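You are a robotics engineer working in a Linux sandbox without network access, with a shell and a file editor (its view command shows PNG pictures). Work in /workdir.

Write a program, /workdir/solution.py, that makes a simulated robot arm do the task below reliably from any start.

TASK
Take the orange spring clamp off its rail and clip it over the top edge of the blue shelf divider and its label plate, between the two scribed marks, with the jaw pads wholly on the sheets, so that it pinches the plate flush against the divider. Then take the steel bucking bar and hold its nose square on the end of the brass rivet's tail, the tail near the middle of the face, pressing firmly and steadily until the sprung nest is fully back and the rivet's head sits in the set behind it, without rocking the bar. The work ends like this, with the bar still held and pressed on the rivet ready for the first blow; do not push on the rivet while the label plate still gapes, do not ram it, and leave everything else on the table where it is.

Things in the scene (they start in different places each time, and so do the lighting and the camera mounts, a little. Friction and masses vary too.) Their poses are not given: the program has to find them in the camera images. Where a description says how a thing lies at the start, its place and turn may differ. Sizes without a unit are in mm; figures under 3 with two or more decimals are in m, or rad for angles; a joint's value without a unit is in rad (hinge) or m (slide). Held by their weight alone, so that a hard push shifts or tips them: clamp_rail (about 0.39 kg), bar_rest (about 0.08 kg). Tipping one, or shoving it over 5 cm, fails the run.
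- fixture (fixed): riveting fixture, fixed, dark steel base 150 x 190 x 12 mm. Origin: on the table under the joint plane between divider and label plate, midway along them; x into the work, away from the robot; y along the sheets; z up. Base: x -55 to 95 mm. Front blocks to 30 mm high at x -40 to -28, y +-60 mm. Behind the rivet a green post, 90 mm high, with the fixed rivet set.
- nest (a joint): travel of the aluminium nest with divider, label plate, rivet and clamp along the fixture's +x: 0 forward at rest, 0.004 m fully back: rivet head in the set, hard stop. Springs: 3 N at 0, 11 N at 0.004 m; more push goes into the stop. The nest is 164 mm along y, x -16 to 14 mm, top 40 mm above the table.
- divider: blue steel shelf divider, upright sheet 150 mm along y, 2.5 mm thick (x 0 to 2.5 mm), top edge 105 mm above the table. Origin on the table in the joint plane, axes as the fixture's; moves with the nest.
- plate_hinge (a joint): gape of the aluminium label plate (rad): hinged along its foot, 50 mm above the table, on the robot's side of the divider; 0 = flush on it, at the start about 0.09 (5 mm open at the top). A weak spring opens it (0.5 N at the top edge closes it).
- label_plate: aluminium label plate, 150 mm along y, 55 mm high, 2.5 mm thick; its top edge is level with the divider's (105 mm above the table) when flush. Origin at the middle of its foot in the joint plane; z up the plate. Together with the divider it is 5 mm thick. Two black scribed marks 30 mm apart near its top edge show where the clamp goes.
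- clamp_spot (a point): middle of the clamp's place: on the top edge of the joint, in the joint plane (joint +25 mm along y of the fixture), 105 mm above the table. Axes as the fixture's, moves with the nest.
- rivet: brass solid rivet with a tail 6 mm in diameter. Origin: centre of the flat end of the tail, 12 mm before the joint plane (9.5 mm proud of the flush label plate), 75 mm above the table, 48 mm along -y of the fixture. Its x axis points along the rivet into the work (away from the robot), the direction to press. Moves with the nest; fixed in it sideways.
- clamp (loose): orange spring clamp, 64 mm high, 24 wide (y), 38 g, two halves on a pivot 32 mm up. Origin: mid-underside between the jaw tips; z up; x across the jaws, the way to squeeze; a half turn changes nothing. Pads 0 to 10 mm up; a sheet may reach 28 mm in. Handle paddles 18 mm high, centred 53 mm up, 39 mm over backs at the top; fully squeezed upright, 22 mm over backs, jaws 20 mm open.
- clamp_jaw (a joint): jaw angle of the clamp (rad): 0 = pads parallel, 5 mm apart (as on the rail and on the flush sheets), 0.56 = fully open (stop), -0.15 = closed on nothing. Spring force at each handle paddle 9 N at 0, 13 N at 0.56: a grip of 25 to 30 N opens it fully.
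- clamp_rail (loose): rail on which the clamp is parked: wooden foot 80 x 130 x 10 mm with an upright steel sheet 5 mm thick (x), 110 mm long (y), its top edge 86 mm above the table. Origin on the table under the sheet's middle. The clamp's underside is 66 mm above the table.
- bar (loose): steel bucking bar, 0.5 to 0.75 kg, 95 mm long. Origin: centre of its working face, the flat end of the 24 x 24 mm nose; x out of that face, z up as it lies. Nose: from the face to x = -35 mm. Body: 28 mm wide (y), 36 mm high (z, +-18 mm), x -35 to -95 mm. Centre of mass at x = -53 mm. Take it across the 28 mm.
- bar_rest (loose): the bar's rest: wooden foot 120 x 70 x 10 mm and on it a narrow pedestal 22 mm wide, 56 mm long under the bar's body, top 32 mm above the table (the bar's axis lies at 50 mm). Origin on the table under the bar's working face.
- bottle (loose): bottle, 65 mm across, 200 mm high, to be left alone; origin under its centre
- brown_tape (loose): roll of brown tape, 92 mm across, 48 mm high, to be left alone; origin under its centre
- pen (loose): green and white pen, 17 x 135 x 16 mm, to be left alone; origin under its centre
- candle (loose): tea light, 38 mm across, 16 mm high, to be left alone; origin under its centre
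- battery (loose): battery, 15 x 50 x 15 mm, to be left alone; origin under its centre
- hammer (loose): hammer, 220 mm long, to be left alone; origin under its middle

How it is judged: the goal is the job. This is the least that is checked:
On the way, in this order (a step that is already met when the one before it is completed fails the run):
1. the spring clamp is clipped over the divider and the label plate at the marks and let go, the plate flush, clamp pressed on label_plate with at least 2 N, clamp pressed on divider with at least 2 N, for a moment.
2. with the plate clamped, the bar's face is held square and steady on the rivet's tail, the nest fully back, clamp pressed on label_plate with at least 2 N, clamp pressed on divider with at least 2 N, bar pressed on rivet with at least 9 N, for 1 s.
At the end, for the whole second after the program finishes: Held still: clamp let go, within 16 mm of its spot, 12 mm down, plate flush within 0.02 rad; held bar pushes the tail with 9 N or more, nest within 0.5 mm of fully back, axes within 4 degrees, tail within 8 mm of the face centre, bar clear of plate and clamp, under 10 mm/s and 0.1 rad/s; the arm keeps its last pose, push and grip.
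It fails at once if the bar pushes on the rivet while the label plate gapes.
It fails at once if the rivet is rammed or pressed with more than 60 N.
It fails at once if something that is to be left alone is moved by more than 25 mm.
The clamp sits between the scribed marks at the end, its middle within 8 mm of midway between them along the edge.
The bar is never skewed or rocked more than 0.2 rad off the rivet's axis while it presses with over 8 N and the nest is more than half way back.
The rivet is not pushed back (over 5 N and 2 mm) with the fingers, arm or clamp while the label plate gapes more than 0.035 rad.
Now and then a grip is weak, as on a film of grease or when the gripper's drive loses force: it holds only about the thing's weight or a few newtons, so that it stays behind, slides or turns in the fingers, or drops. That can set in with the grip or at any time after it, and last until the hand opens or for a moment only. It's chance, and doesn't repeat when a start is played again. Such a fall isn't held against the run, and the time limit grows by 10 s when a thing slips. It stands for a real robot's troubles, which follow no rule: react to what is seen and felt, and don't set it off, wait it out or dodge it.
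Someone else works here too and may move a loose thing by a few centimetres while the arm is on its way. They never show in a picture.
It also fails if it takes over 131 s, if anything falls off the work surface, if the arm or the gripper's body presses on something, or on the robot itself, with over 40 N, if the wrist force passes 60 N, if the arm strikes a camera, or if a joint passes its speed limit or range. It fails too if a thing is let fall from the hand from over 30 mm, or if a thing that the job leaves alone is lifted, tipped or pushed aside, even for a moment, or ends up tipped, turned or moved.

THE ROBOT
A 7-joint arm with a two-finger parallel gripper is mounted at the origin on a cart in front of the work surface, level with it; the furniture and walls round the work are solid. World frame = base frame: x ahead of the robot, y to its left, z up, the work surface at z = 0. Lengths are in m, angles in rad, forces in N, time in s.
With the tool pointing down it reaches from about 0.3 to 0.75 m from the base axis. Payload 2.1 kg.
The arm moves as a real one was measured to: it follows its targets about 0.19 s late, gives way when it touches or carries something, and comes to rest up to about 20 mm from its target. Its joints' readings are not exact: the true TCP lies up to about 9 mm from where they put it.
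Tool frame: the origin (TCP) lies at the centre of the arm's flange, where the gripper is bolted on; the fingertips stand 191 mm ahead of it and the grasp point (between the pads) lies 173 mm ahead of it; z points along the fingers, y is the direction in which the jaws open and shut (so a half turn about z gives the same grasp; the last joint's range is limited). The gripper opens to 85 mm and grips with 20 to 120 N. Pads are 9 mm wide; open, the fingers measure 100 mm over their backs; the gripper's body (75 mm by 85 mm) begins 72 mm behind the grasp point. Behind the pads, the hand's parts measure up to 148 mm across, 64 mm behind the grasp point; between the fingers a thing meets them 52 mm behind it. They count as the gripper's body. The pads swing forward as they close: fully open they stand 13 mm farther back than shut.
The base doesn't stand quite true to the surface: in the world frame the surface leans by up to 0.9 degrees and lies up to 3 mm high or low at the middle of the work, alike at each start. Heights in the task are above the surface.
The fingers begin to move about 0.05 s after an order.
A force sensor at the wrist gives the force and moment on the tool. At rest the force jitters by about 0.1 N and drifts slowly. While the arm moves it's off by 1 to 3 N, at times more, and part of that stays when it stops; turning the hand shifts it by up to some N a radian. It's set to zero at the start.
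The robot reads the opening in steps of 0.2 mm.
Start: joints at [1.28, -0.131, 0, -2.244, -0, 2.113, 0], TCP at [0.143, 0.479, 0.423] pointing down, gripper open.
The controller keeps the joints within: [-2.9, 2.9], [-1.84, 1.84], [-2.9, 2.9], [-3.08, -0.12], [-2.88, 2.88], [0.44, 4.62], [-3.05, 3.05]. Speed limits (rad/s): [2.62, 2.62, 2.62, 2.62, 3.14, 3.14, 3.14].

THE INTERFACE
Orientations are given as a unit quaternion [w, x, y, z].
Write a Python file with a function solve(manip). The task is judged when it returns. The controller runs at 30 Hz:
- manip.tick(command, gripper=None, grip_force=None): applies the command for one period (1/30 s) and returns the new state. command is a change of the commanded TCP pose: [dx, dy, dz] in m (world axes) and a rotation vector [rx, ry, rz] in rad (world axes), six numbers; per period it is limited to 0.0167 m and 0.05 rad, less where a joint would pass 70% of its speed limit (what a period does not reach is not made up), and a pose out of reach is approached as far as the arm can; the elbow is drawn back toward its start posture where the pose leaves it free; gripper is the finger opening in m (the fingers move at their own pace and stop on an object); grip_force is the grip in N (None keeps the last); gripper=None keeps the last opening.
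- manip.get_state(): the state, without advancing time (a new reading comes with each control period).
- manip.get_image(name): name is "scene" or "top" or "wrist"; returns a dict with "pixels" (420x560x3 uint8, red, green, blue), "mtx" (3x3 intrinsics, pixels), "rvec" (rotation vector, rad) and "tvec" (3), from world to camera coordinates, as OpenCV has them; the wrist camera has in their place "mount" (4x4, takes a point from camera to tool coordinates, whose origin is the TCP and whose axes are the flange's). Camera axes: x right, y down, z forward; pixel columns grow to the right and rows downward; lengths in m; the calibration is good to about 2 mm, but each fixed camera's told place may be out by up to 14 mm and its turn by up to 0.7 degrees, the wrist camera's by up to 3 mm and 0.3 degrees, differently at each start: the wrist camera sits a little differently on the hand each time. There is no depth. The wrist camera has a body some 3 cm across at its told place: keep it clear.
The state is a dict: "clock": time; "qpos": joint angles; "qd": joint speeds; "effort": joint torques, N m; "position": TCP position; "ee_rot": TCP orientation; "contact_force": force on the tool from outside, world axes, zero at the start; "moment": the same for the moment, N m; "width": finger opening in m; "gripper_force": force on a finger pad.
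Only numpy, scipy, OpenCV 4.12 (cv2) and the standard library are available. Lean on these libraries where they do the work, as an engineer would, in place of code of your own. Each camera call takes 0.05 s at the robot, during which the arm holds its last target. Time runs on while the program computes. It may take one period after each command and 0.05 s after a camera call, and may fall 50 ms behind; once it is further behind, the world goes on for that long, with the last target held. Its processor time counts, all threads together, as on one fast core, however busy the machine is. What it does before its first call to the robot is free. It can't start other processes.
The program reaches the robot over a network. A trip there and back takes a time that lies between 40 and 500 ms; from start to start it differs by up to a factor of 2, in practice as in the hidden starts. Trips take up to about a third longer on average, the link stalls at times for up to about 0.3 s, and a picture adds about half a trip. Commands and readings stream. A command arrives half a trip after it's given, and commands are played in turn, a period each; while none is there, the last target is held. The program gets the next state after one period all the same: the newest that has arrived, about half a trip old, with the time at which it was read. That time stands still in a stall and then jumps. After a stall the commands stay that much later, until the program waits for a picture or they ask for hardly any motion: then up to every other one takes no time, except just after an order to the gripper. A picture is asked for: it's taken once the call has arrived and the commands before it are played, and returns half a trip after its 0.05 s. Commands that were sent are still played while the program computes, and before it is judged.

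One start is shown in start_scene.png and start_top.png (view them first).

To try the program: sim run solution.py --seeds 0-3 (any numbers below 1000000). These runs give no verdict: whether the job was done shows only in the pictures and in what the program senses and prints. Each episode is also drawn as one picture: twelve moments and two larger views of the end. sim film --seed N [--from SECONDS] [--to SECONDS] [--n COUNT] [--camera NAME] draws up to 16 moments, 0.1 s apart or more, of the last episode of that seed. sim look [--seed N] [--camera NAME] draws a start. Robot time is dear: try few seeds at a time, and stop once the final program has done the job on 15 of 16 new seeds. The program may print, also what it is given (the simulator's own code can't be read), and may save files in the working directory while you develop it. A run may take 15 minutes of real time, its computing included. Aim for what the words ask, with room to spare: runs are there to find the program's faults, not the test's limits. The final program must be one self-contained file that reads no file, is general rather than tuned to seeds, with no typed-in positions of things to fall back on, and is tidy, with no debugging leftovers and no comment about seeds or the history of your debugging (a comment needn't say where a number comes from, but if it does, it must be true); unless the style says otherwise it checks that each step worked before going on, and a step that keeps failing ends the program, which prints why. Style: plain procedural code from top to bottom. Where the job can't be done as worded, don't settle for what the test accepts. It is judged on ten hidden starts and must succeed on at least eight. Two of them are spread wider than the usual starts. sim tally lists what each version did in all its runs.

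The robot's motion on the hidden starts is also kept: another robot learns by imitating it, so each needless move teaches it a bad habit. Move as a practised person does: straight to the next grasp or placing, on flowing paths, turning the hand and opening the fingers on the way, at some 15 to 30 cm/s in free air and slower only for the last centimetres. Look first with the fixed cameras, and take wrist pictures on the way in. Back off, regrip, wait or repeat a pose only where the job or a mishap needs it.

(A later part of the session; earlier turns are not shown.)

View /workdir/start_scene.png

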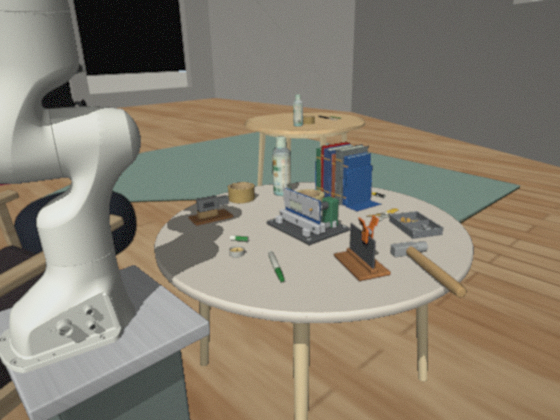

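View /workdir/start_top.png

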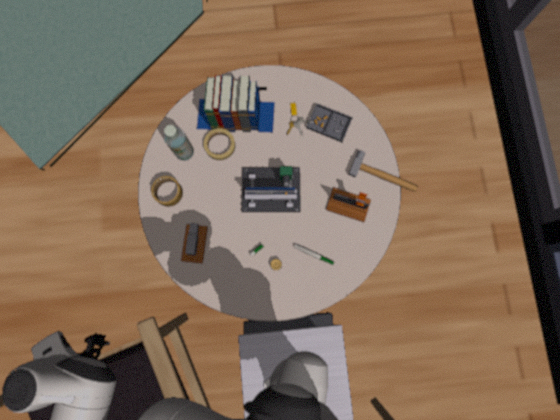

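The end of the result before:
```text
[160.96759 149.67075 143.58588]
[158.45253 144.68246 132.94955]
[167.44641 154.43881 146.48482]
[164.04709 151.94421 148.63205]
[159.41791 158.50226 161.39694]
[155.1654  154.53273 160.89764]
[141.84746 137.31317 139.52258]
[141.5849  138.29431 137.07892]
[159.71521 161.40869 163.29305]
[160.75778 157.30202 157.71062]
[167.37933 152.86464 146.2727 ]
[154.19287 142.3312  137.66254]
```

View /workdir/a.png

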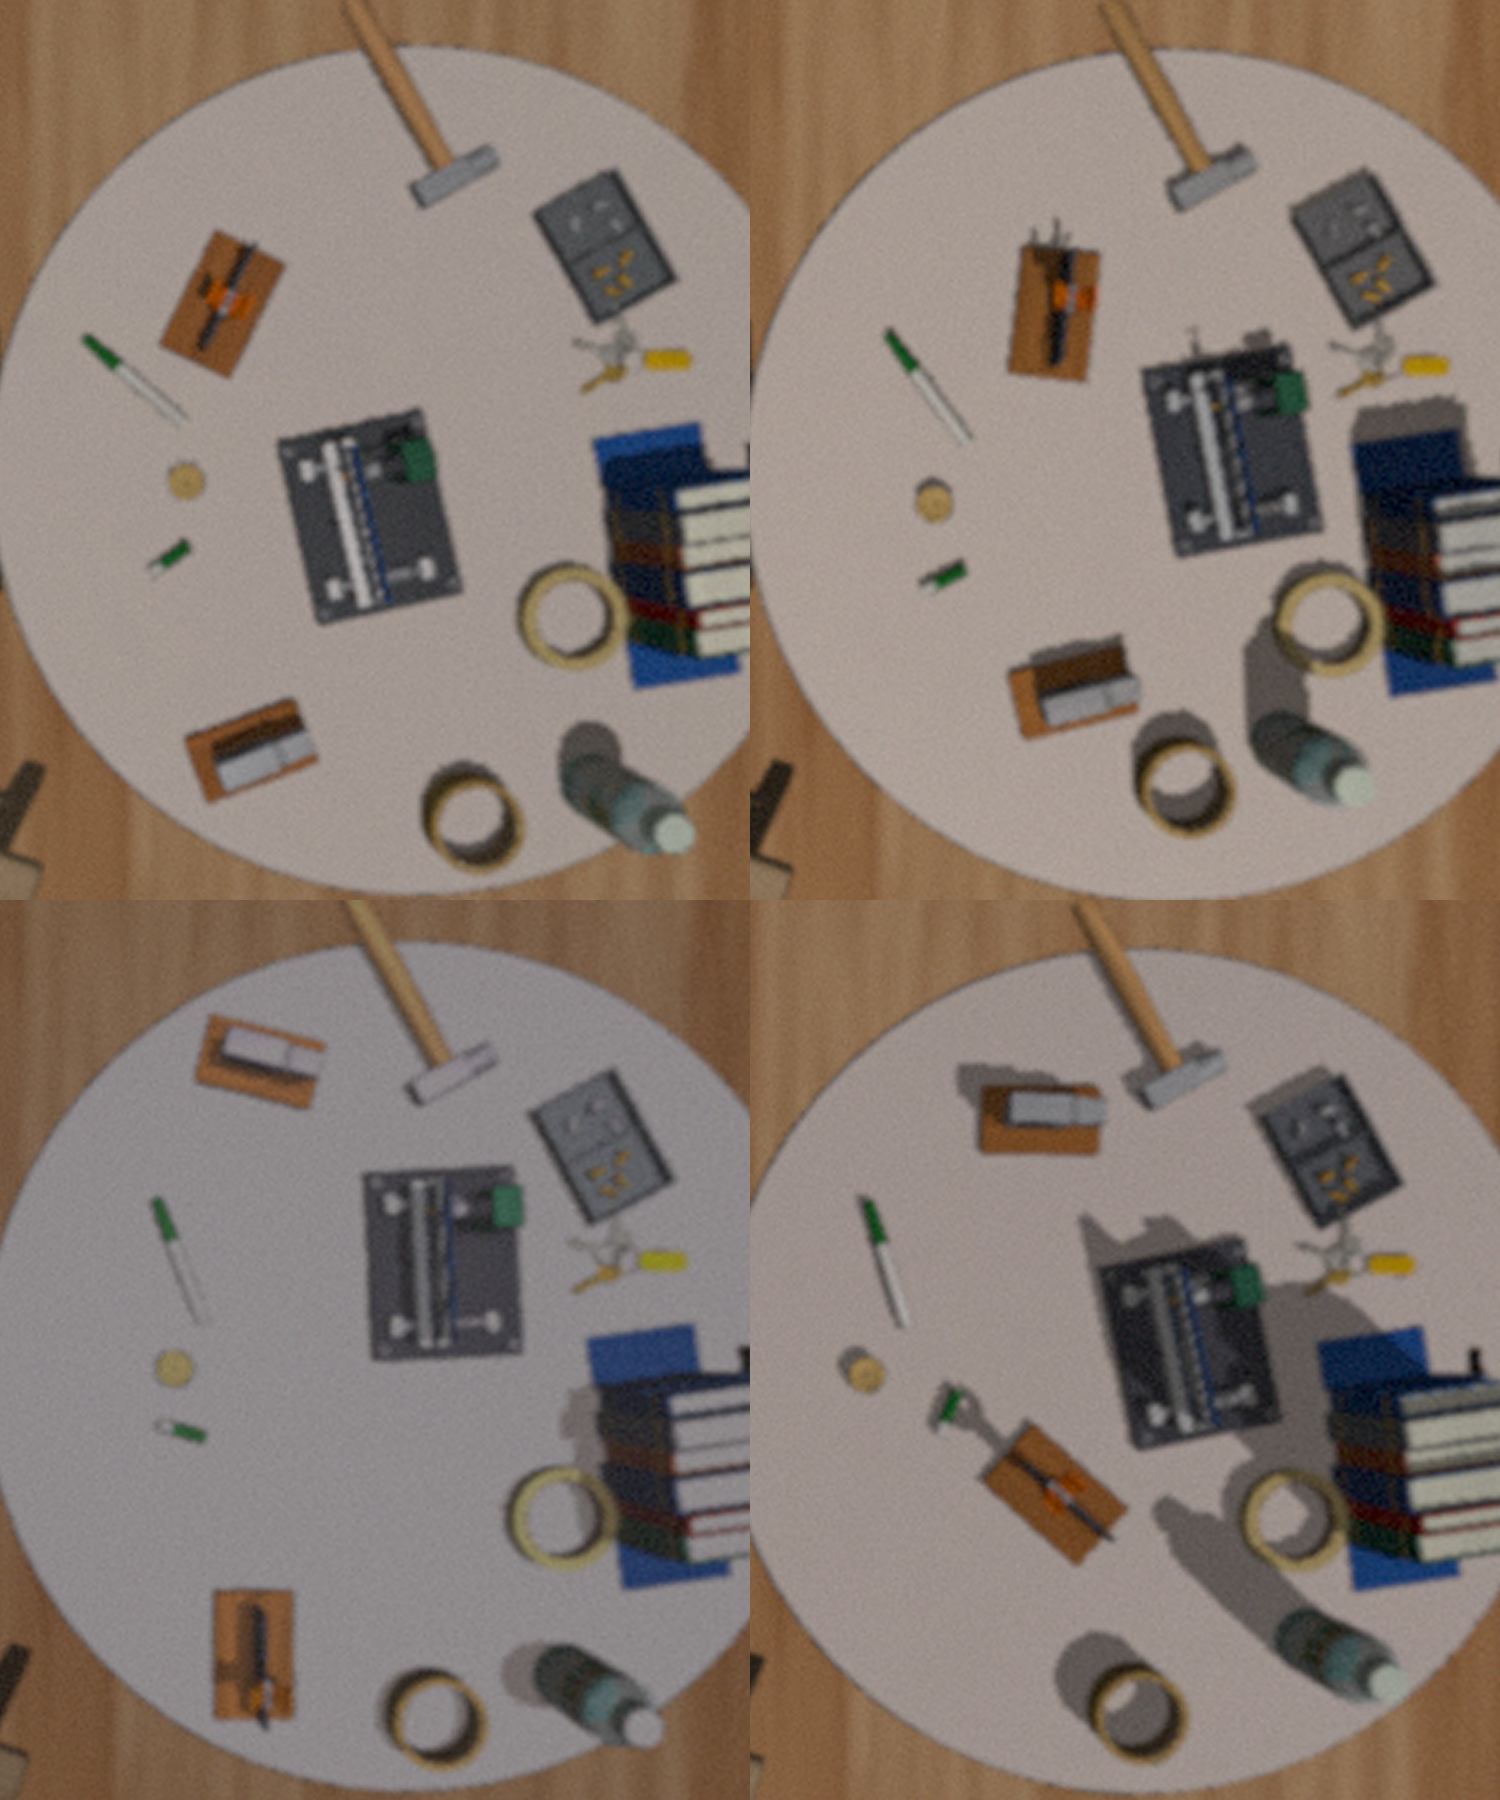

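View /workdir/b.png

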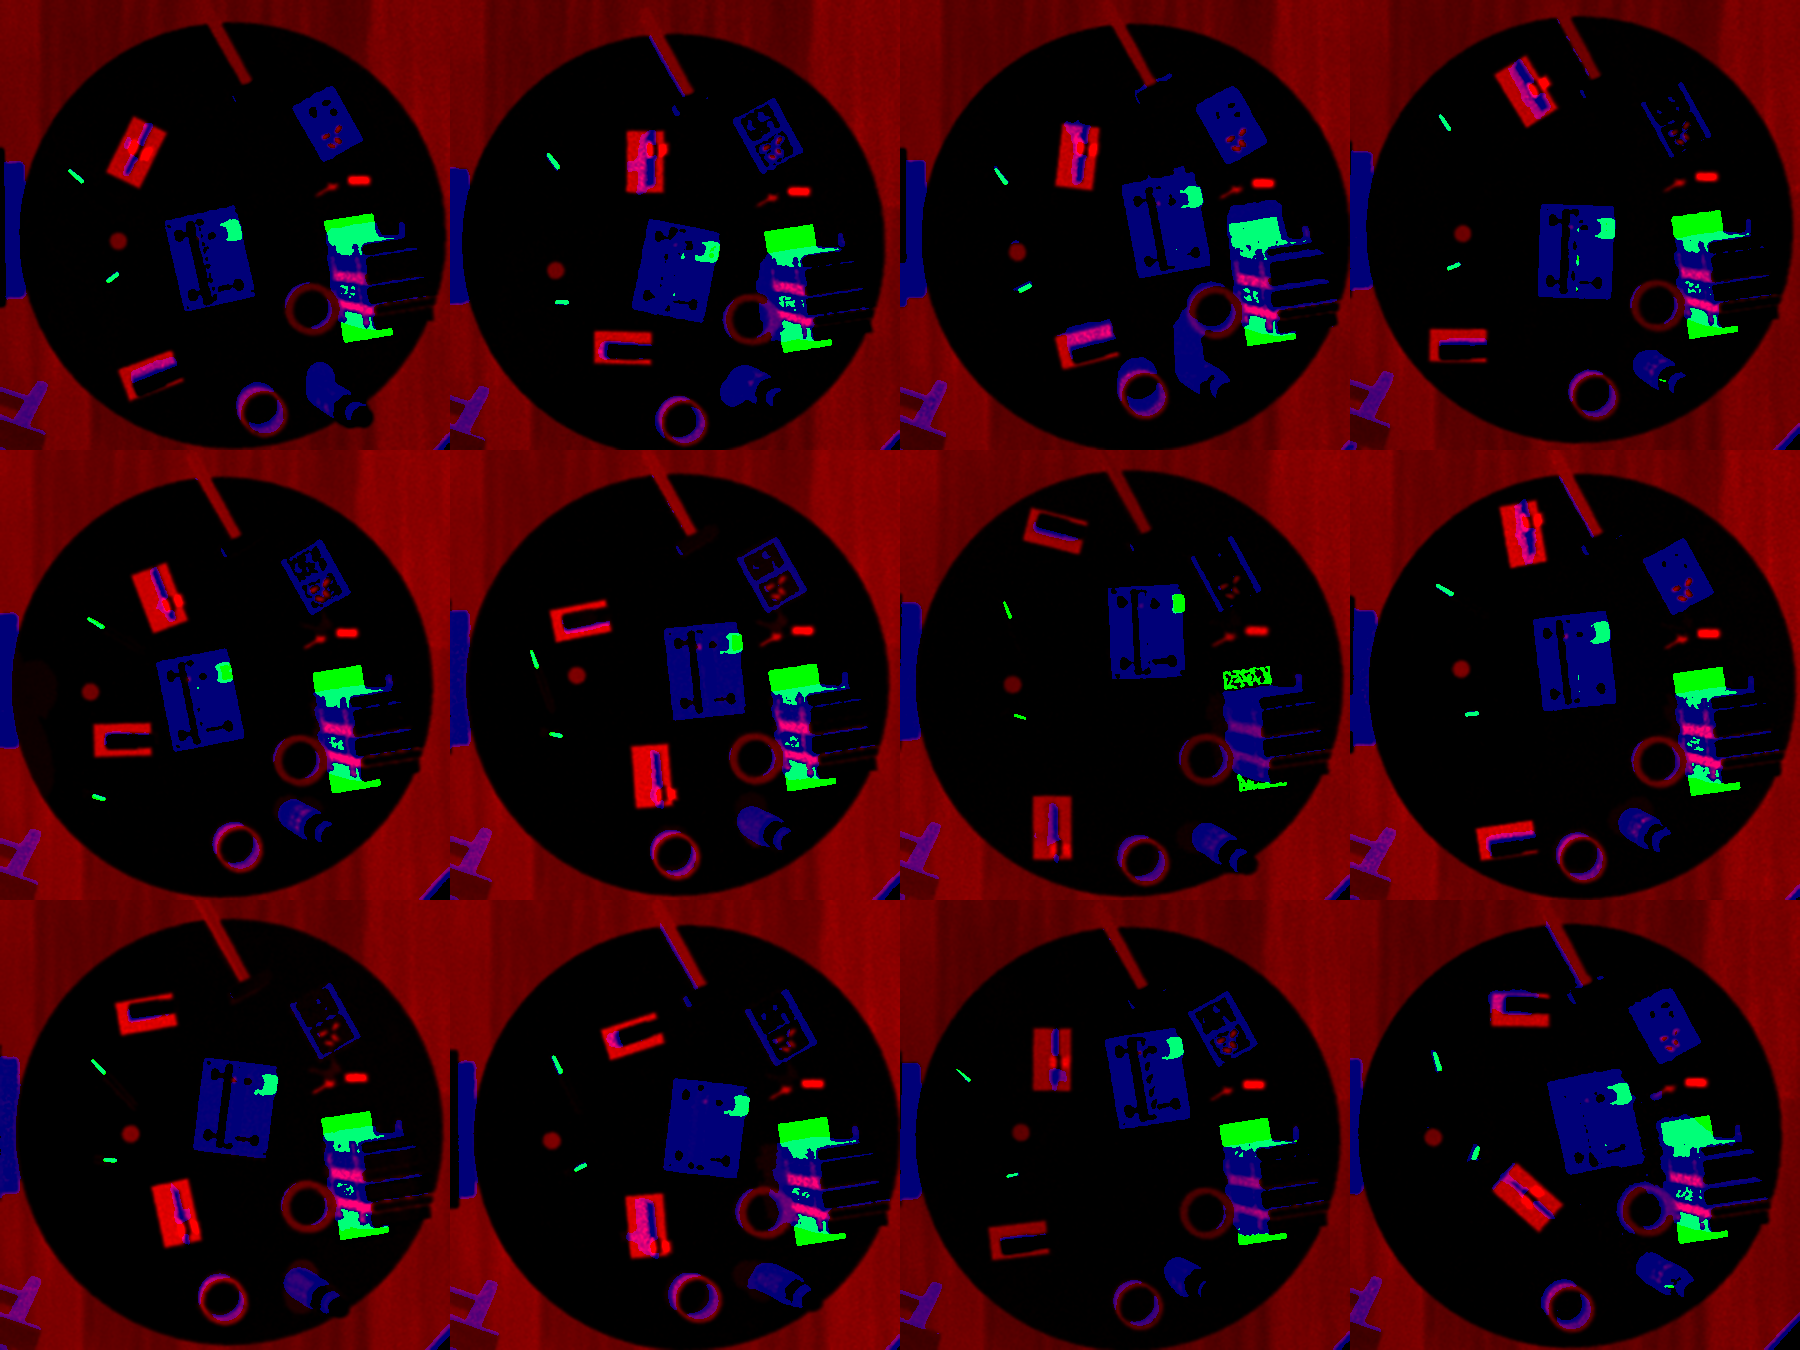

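```bash
cd /workdir; cat > ex1.py <<'E'
import numpy as np, cv2, pickle
from scipy.spatial.transform import Rotation as Ro
def solve(m):
    log=[];pics=[]
    s=m.get_state(); cp=np.array(s['position']); cR=Ro.from_quat(s['ee_rot'],scalar_first=True)
    def down(a):
        a=np.radians(a); return Ro.from_matrix([[np.cos(a),np.sin(a),0],[np.sin(a),-np.cos(a),0],[0,0,-1]])
    def go(p,a,T,g=None,wait=1.0):
        nonlocal cp,cR
        p=np.array(p)+[0,0,.173]; d=p-cp; r=(down(a)*cR.inv()).as_rotvec(); n=int(T*30); u0=0
        for i in range(1,n+int(wait*30)+1):
            t=min(1,i/n); u=t*t*(3-2*t)
            s=m.tick(np.r_[d,r]*(u-u0),g); cp=cp+d*(u-u0); cR=Ro.from_rotvec(r*(u-u0))*cR; u0=u
            log.append((cp.copy(),cR.as_quat(),s))
        print(np.round((s['position']-cp)*1000,1),np.round(np.degrees((Ro.from_quat(s['ee_rot'],scalar_first=True)*cR.inv()).as_rotvec()),2),np.round(s['contact_force'],1),s['width'])
    def pic():
        a=m.get_state(); im=m.get_image('wrist'); b=m.get_state(); pics.append((im,b)); print('pic',a['clock'],b['clock'])
        cv2.imwrite('e%d.png'%len(pics),cv2.resize(im['pixels'][:,:,::-1],None,fx=2,fy=2,interpolation=cv2.INTER_CUBIC))
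    go([.423,-.146,.21],116,3);pic()
    go([.423,-.146,.17],116,.6,.06);pic()
    go([.545,.095,.22],78,1.5,.022);pic()
    go([.545,.095,.16],78,.7);pic()
    go([.545,.095,.2],78,.5,wait=0)
    go([.445,.30,.16],-20,2,.085);pic()
    go([.445,.30,.11],-20,.6,.06);pic()
    go([.445,.30,.16],-20,.6,.028,wait=0)
    go([.44,.045,.12],-12,1.6);pic()
    go([.47,.040,.085],-12,.6);pic()
    for k in range(4): go([.47-.002*(k+1),.040,.085],-12,.2,wait=.8)
    pickle.dump((log,pics),open('data/ex1.pkl','wb'))
E
sim run ex1.py --seeds 0; python3 -c "
import cv2,numpy as np
I=[cv2.imread('e%d.png'%i) for i in range(1,9)]
cv2.imwrite('a.png',np.vstack([np.hstack(I[:2]),np.hstack(I[2:4])]));cv2.imwrite('b.png',np.vstack([np.hstack(I[4:6]),np.hstack(I[6:])]))"
```

View /workdir/a.png

View /workdir/b.png

```text
seed 0: ran (31.47 s)
  peaks (forces smoothed over 0.04 s; joint_speed as a share of its limit): {'wrist_N': 0.9, 'joint_speed': 0.51}
  printed:
    [-5.5  3.5 -2.1] [ 0.57  0.81 -0.73] [-4.6 -0.5  0.2] 0.085466
    pic 3.8167 4.5167
    [-0.8  1.9 -0.1] [-0.03  1.29 -0.76] [-4.8 -0.5  0.1] 0.05994700000000001
    pic 6.125 6.8083
    [-4.7 -2.4 -4.5] [ 0.01 -0.83  1.33] [-0.8  0.3  0.2] 0.022046000000000003
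    pic 9.3583 10.075
    [ 0.5 -1.9 -3.4] [-0.12  1.01  1.27] [-0.7  0.1  0.2] 0.022046000000000003
    pic 11.7667 12.4833
    [  0.5  -1.9 -43.4] [-0.16  1.    1.27] [-0.7  0.3  0.2] 0.022046000000000003
    [ 0.1 -2.1  0.7] [-0.09  0.74  1.04] [ 5.4 -7.8 -0.1] 0.085013
    pic 15.9833 16.7
    [ 0.6 -1.7 -2.7] [-0.07  0.89  0.92] [ 5.3 -8.2  0.3] 0.05994700000000001
    pic 18.3083 19.05
    [  0.6  -1.7 -52.8] [-0.17  0.82  0.93] [ 5.4 -8.1 -0. ] 0.051642
    [ 5.   2.6 -4.9] [ 0.11  1.07 -1.34] [ 5.2 -7.1 -0.2] 0.027935
    pic 22.15 23.0417
    [-5.7  1.2 -0.7] [-0.82  0.31 -0.69] [ 5.3 -7.1 -0. ] 0.027935
    pic 24.6417 25.5083
    [-3.7  1.3 -0.8] [-0.71  0.34 -0.69] [ 5.1 -7.4  0.1] 0.027935
    [-1.7  1.4 -0.8] [-0.64  0.35 -0.69] [ 5.3 -7.5 -0.1] 0.027935
    [ 0.3  1.5 -0.8] [-0.59  0.35 -0.69] [ 5.  -7.2  0.2] 0.027935
    [ 2.1  1.7 -1. ] [-0.56  0.38 -0.66] [ 5.2 -7.2 -0.2] 0.027935
seed 0 drawn, picture: /workdir/pics/film_13_0.png
1 run
```

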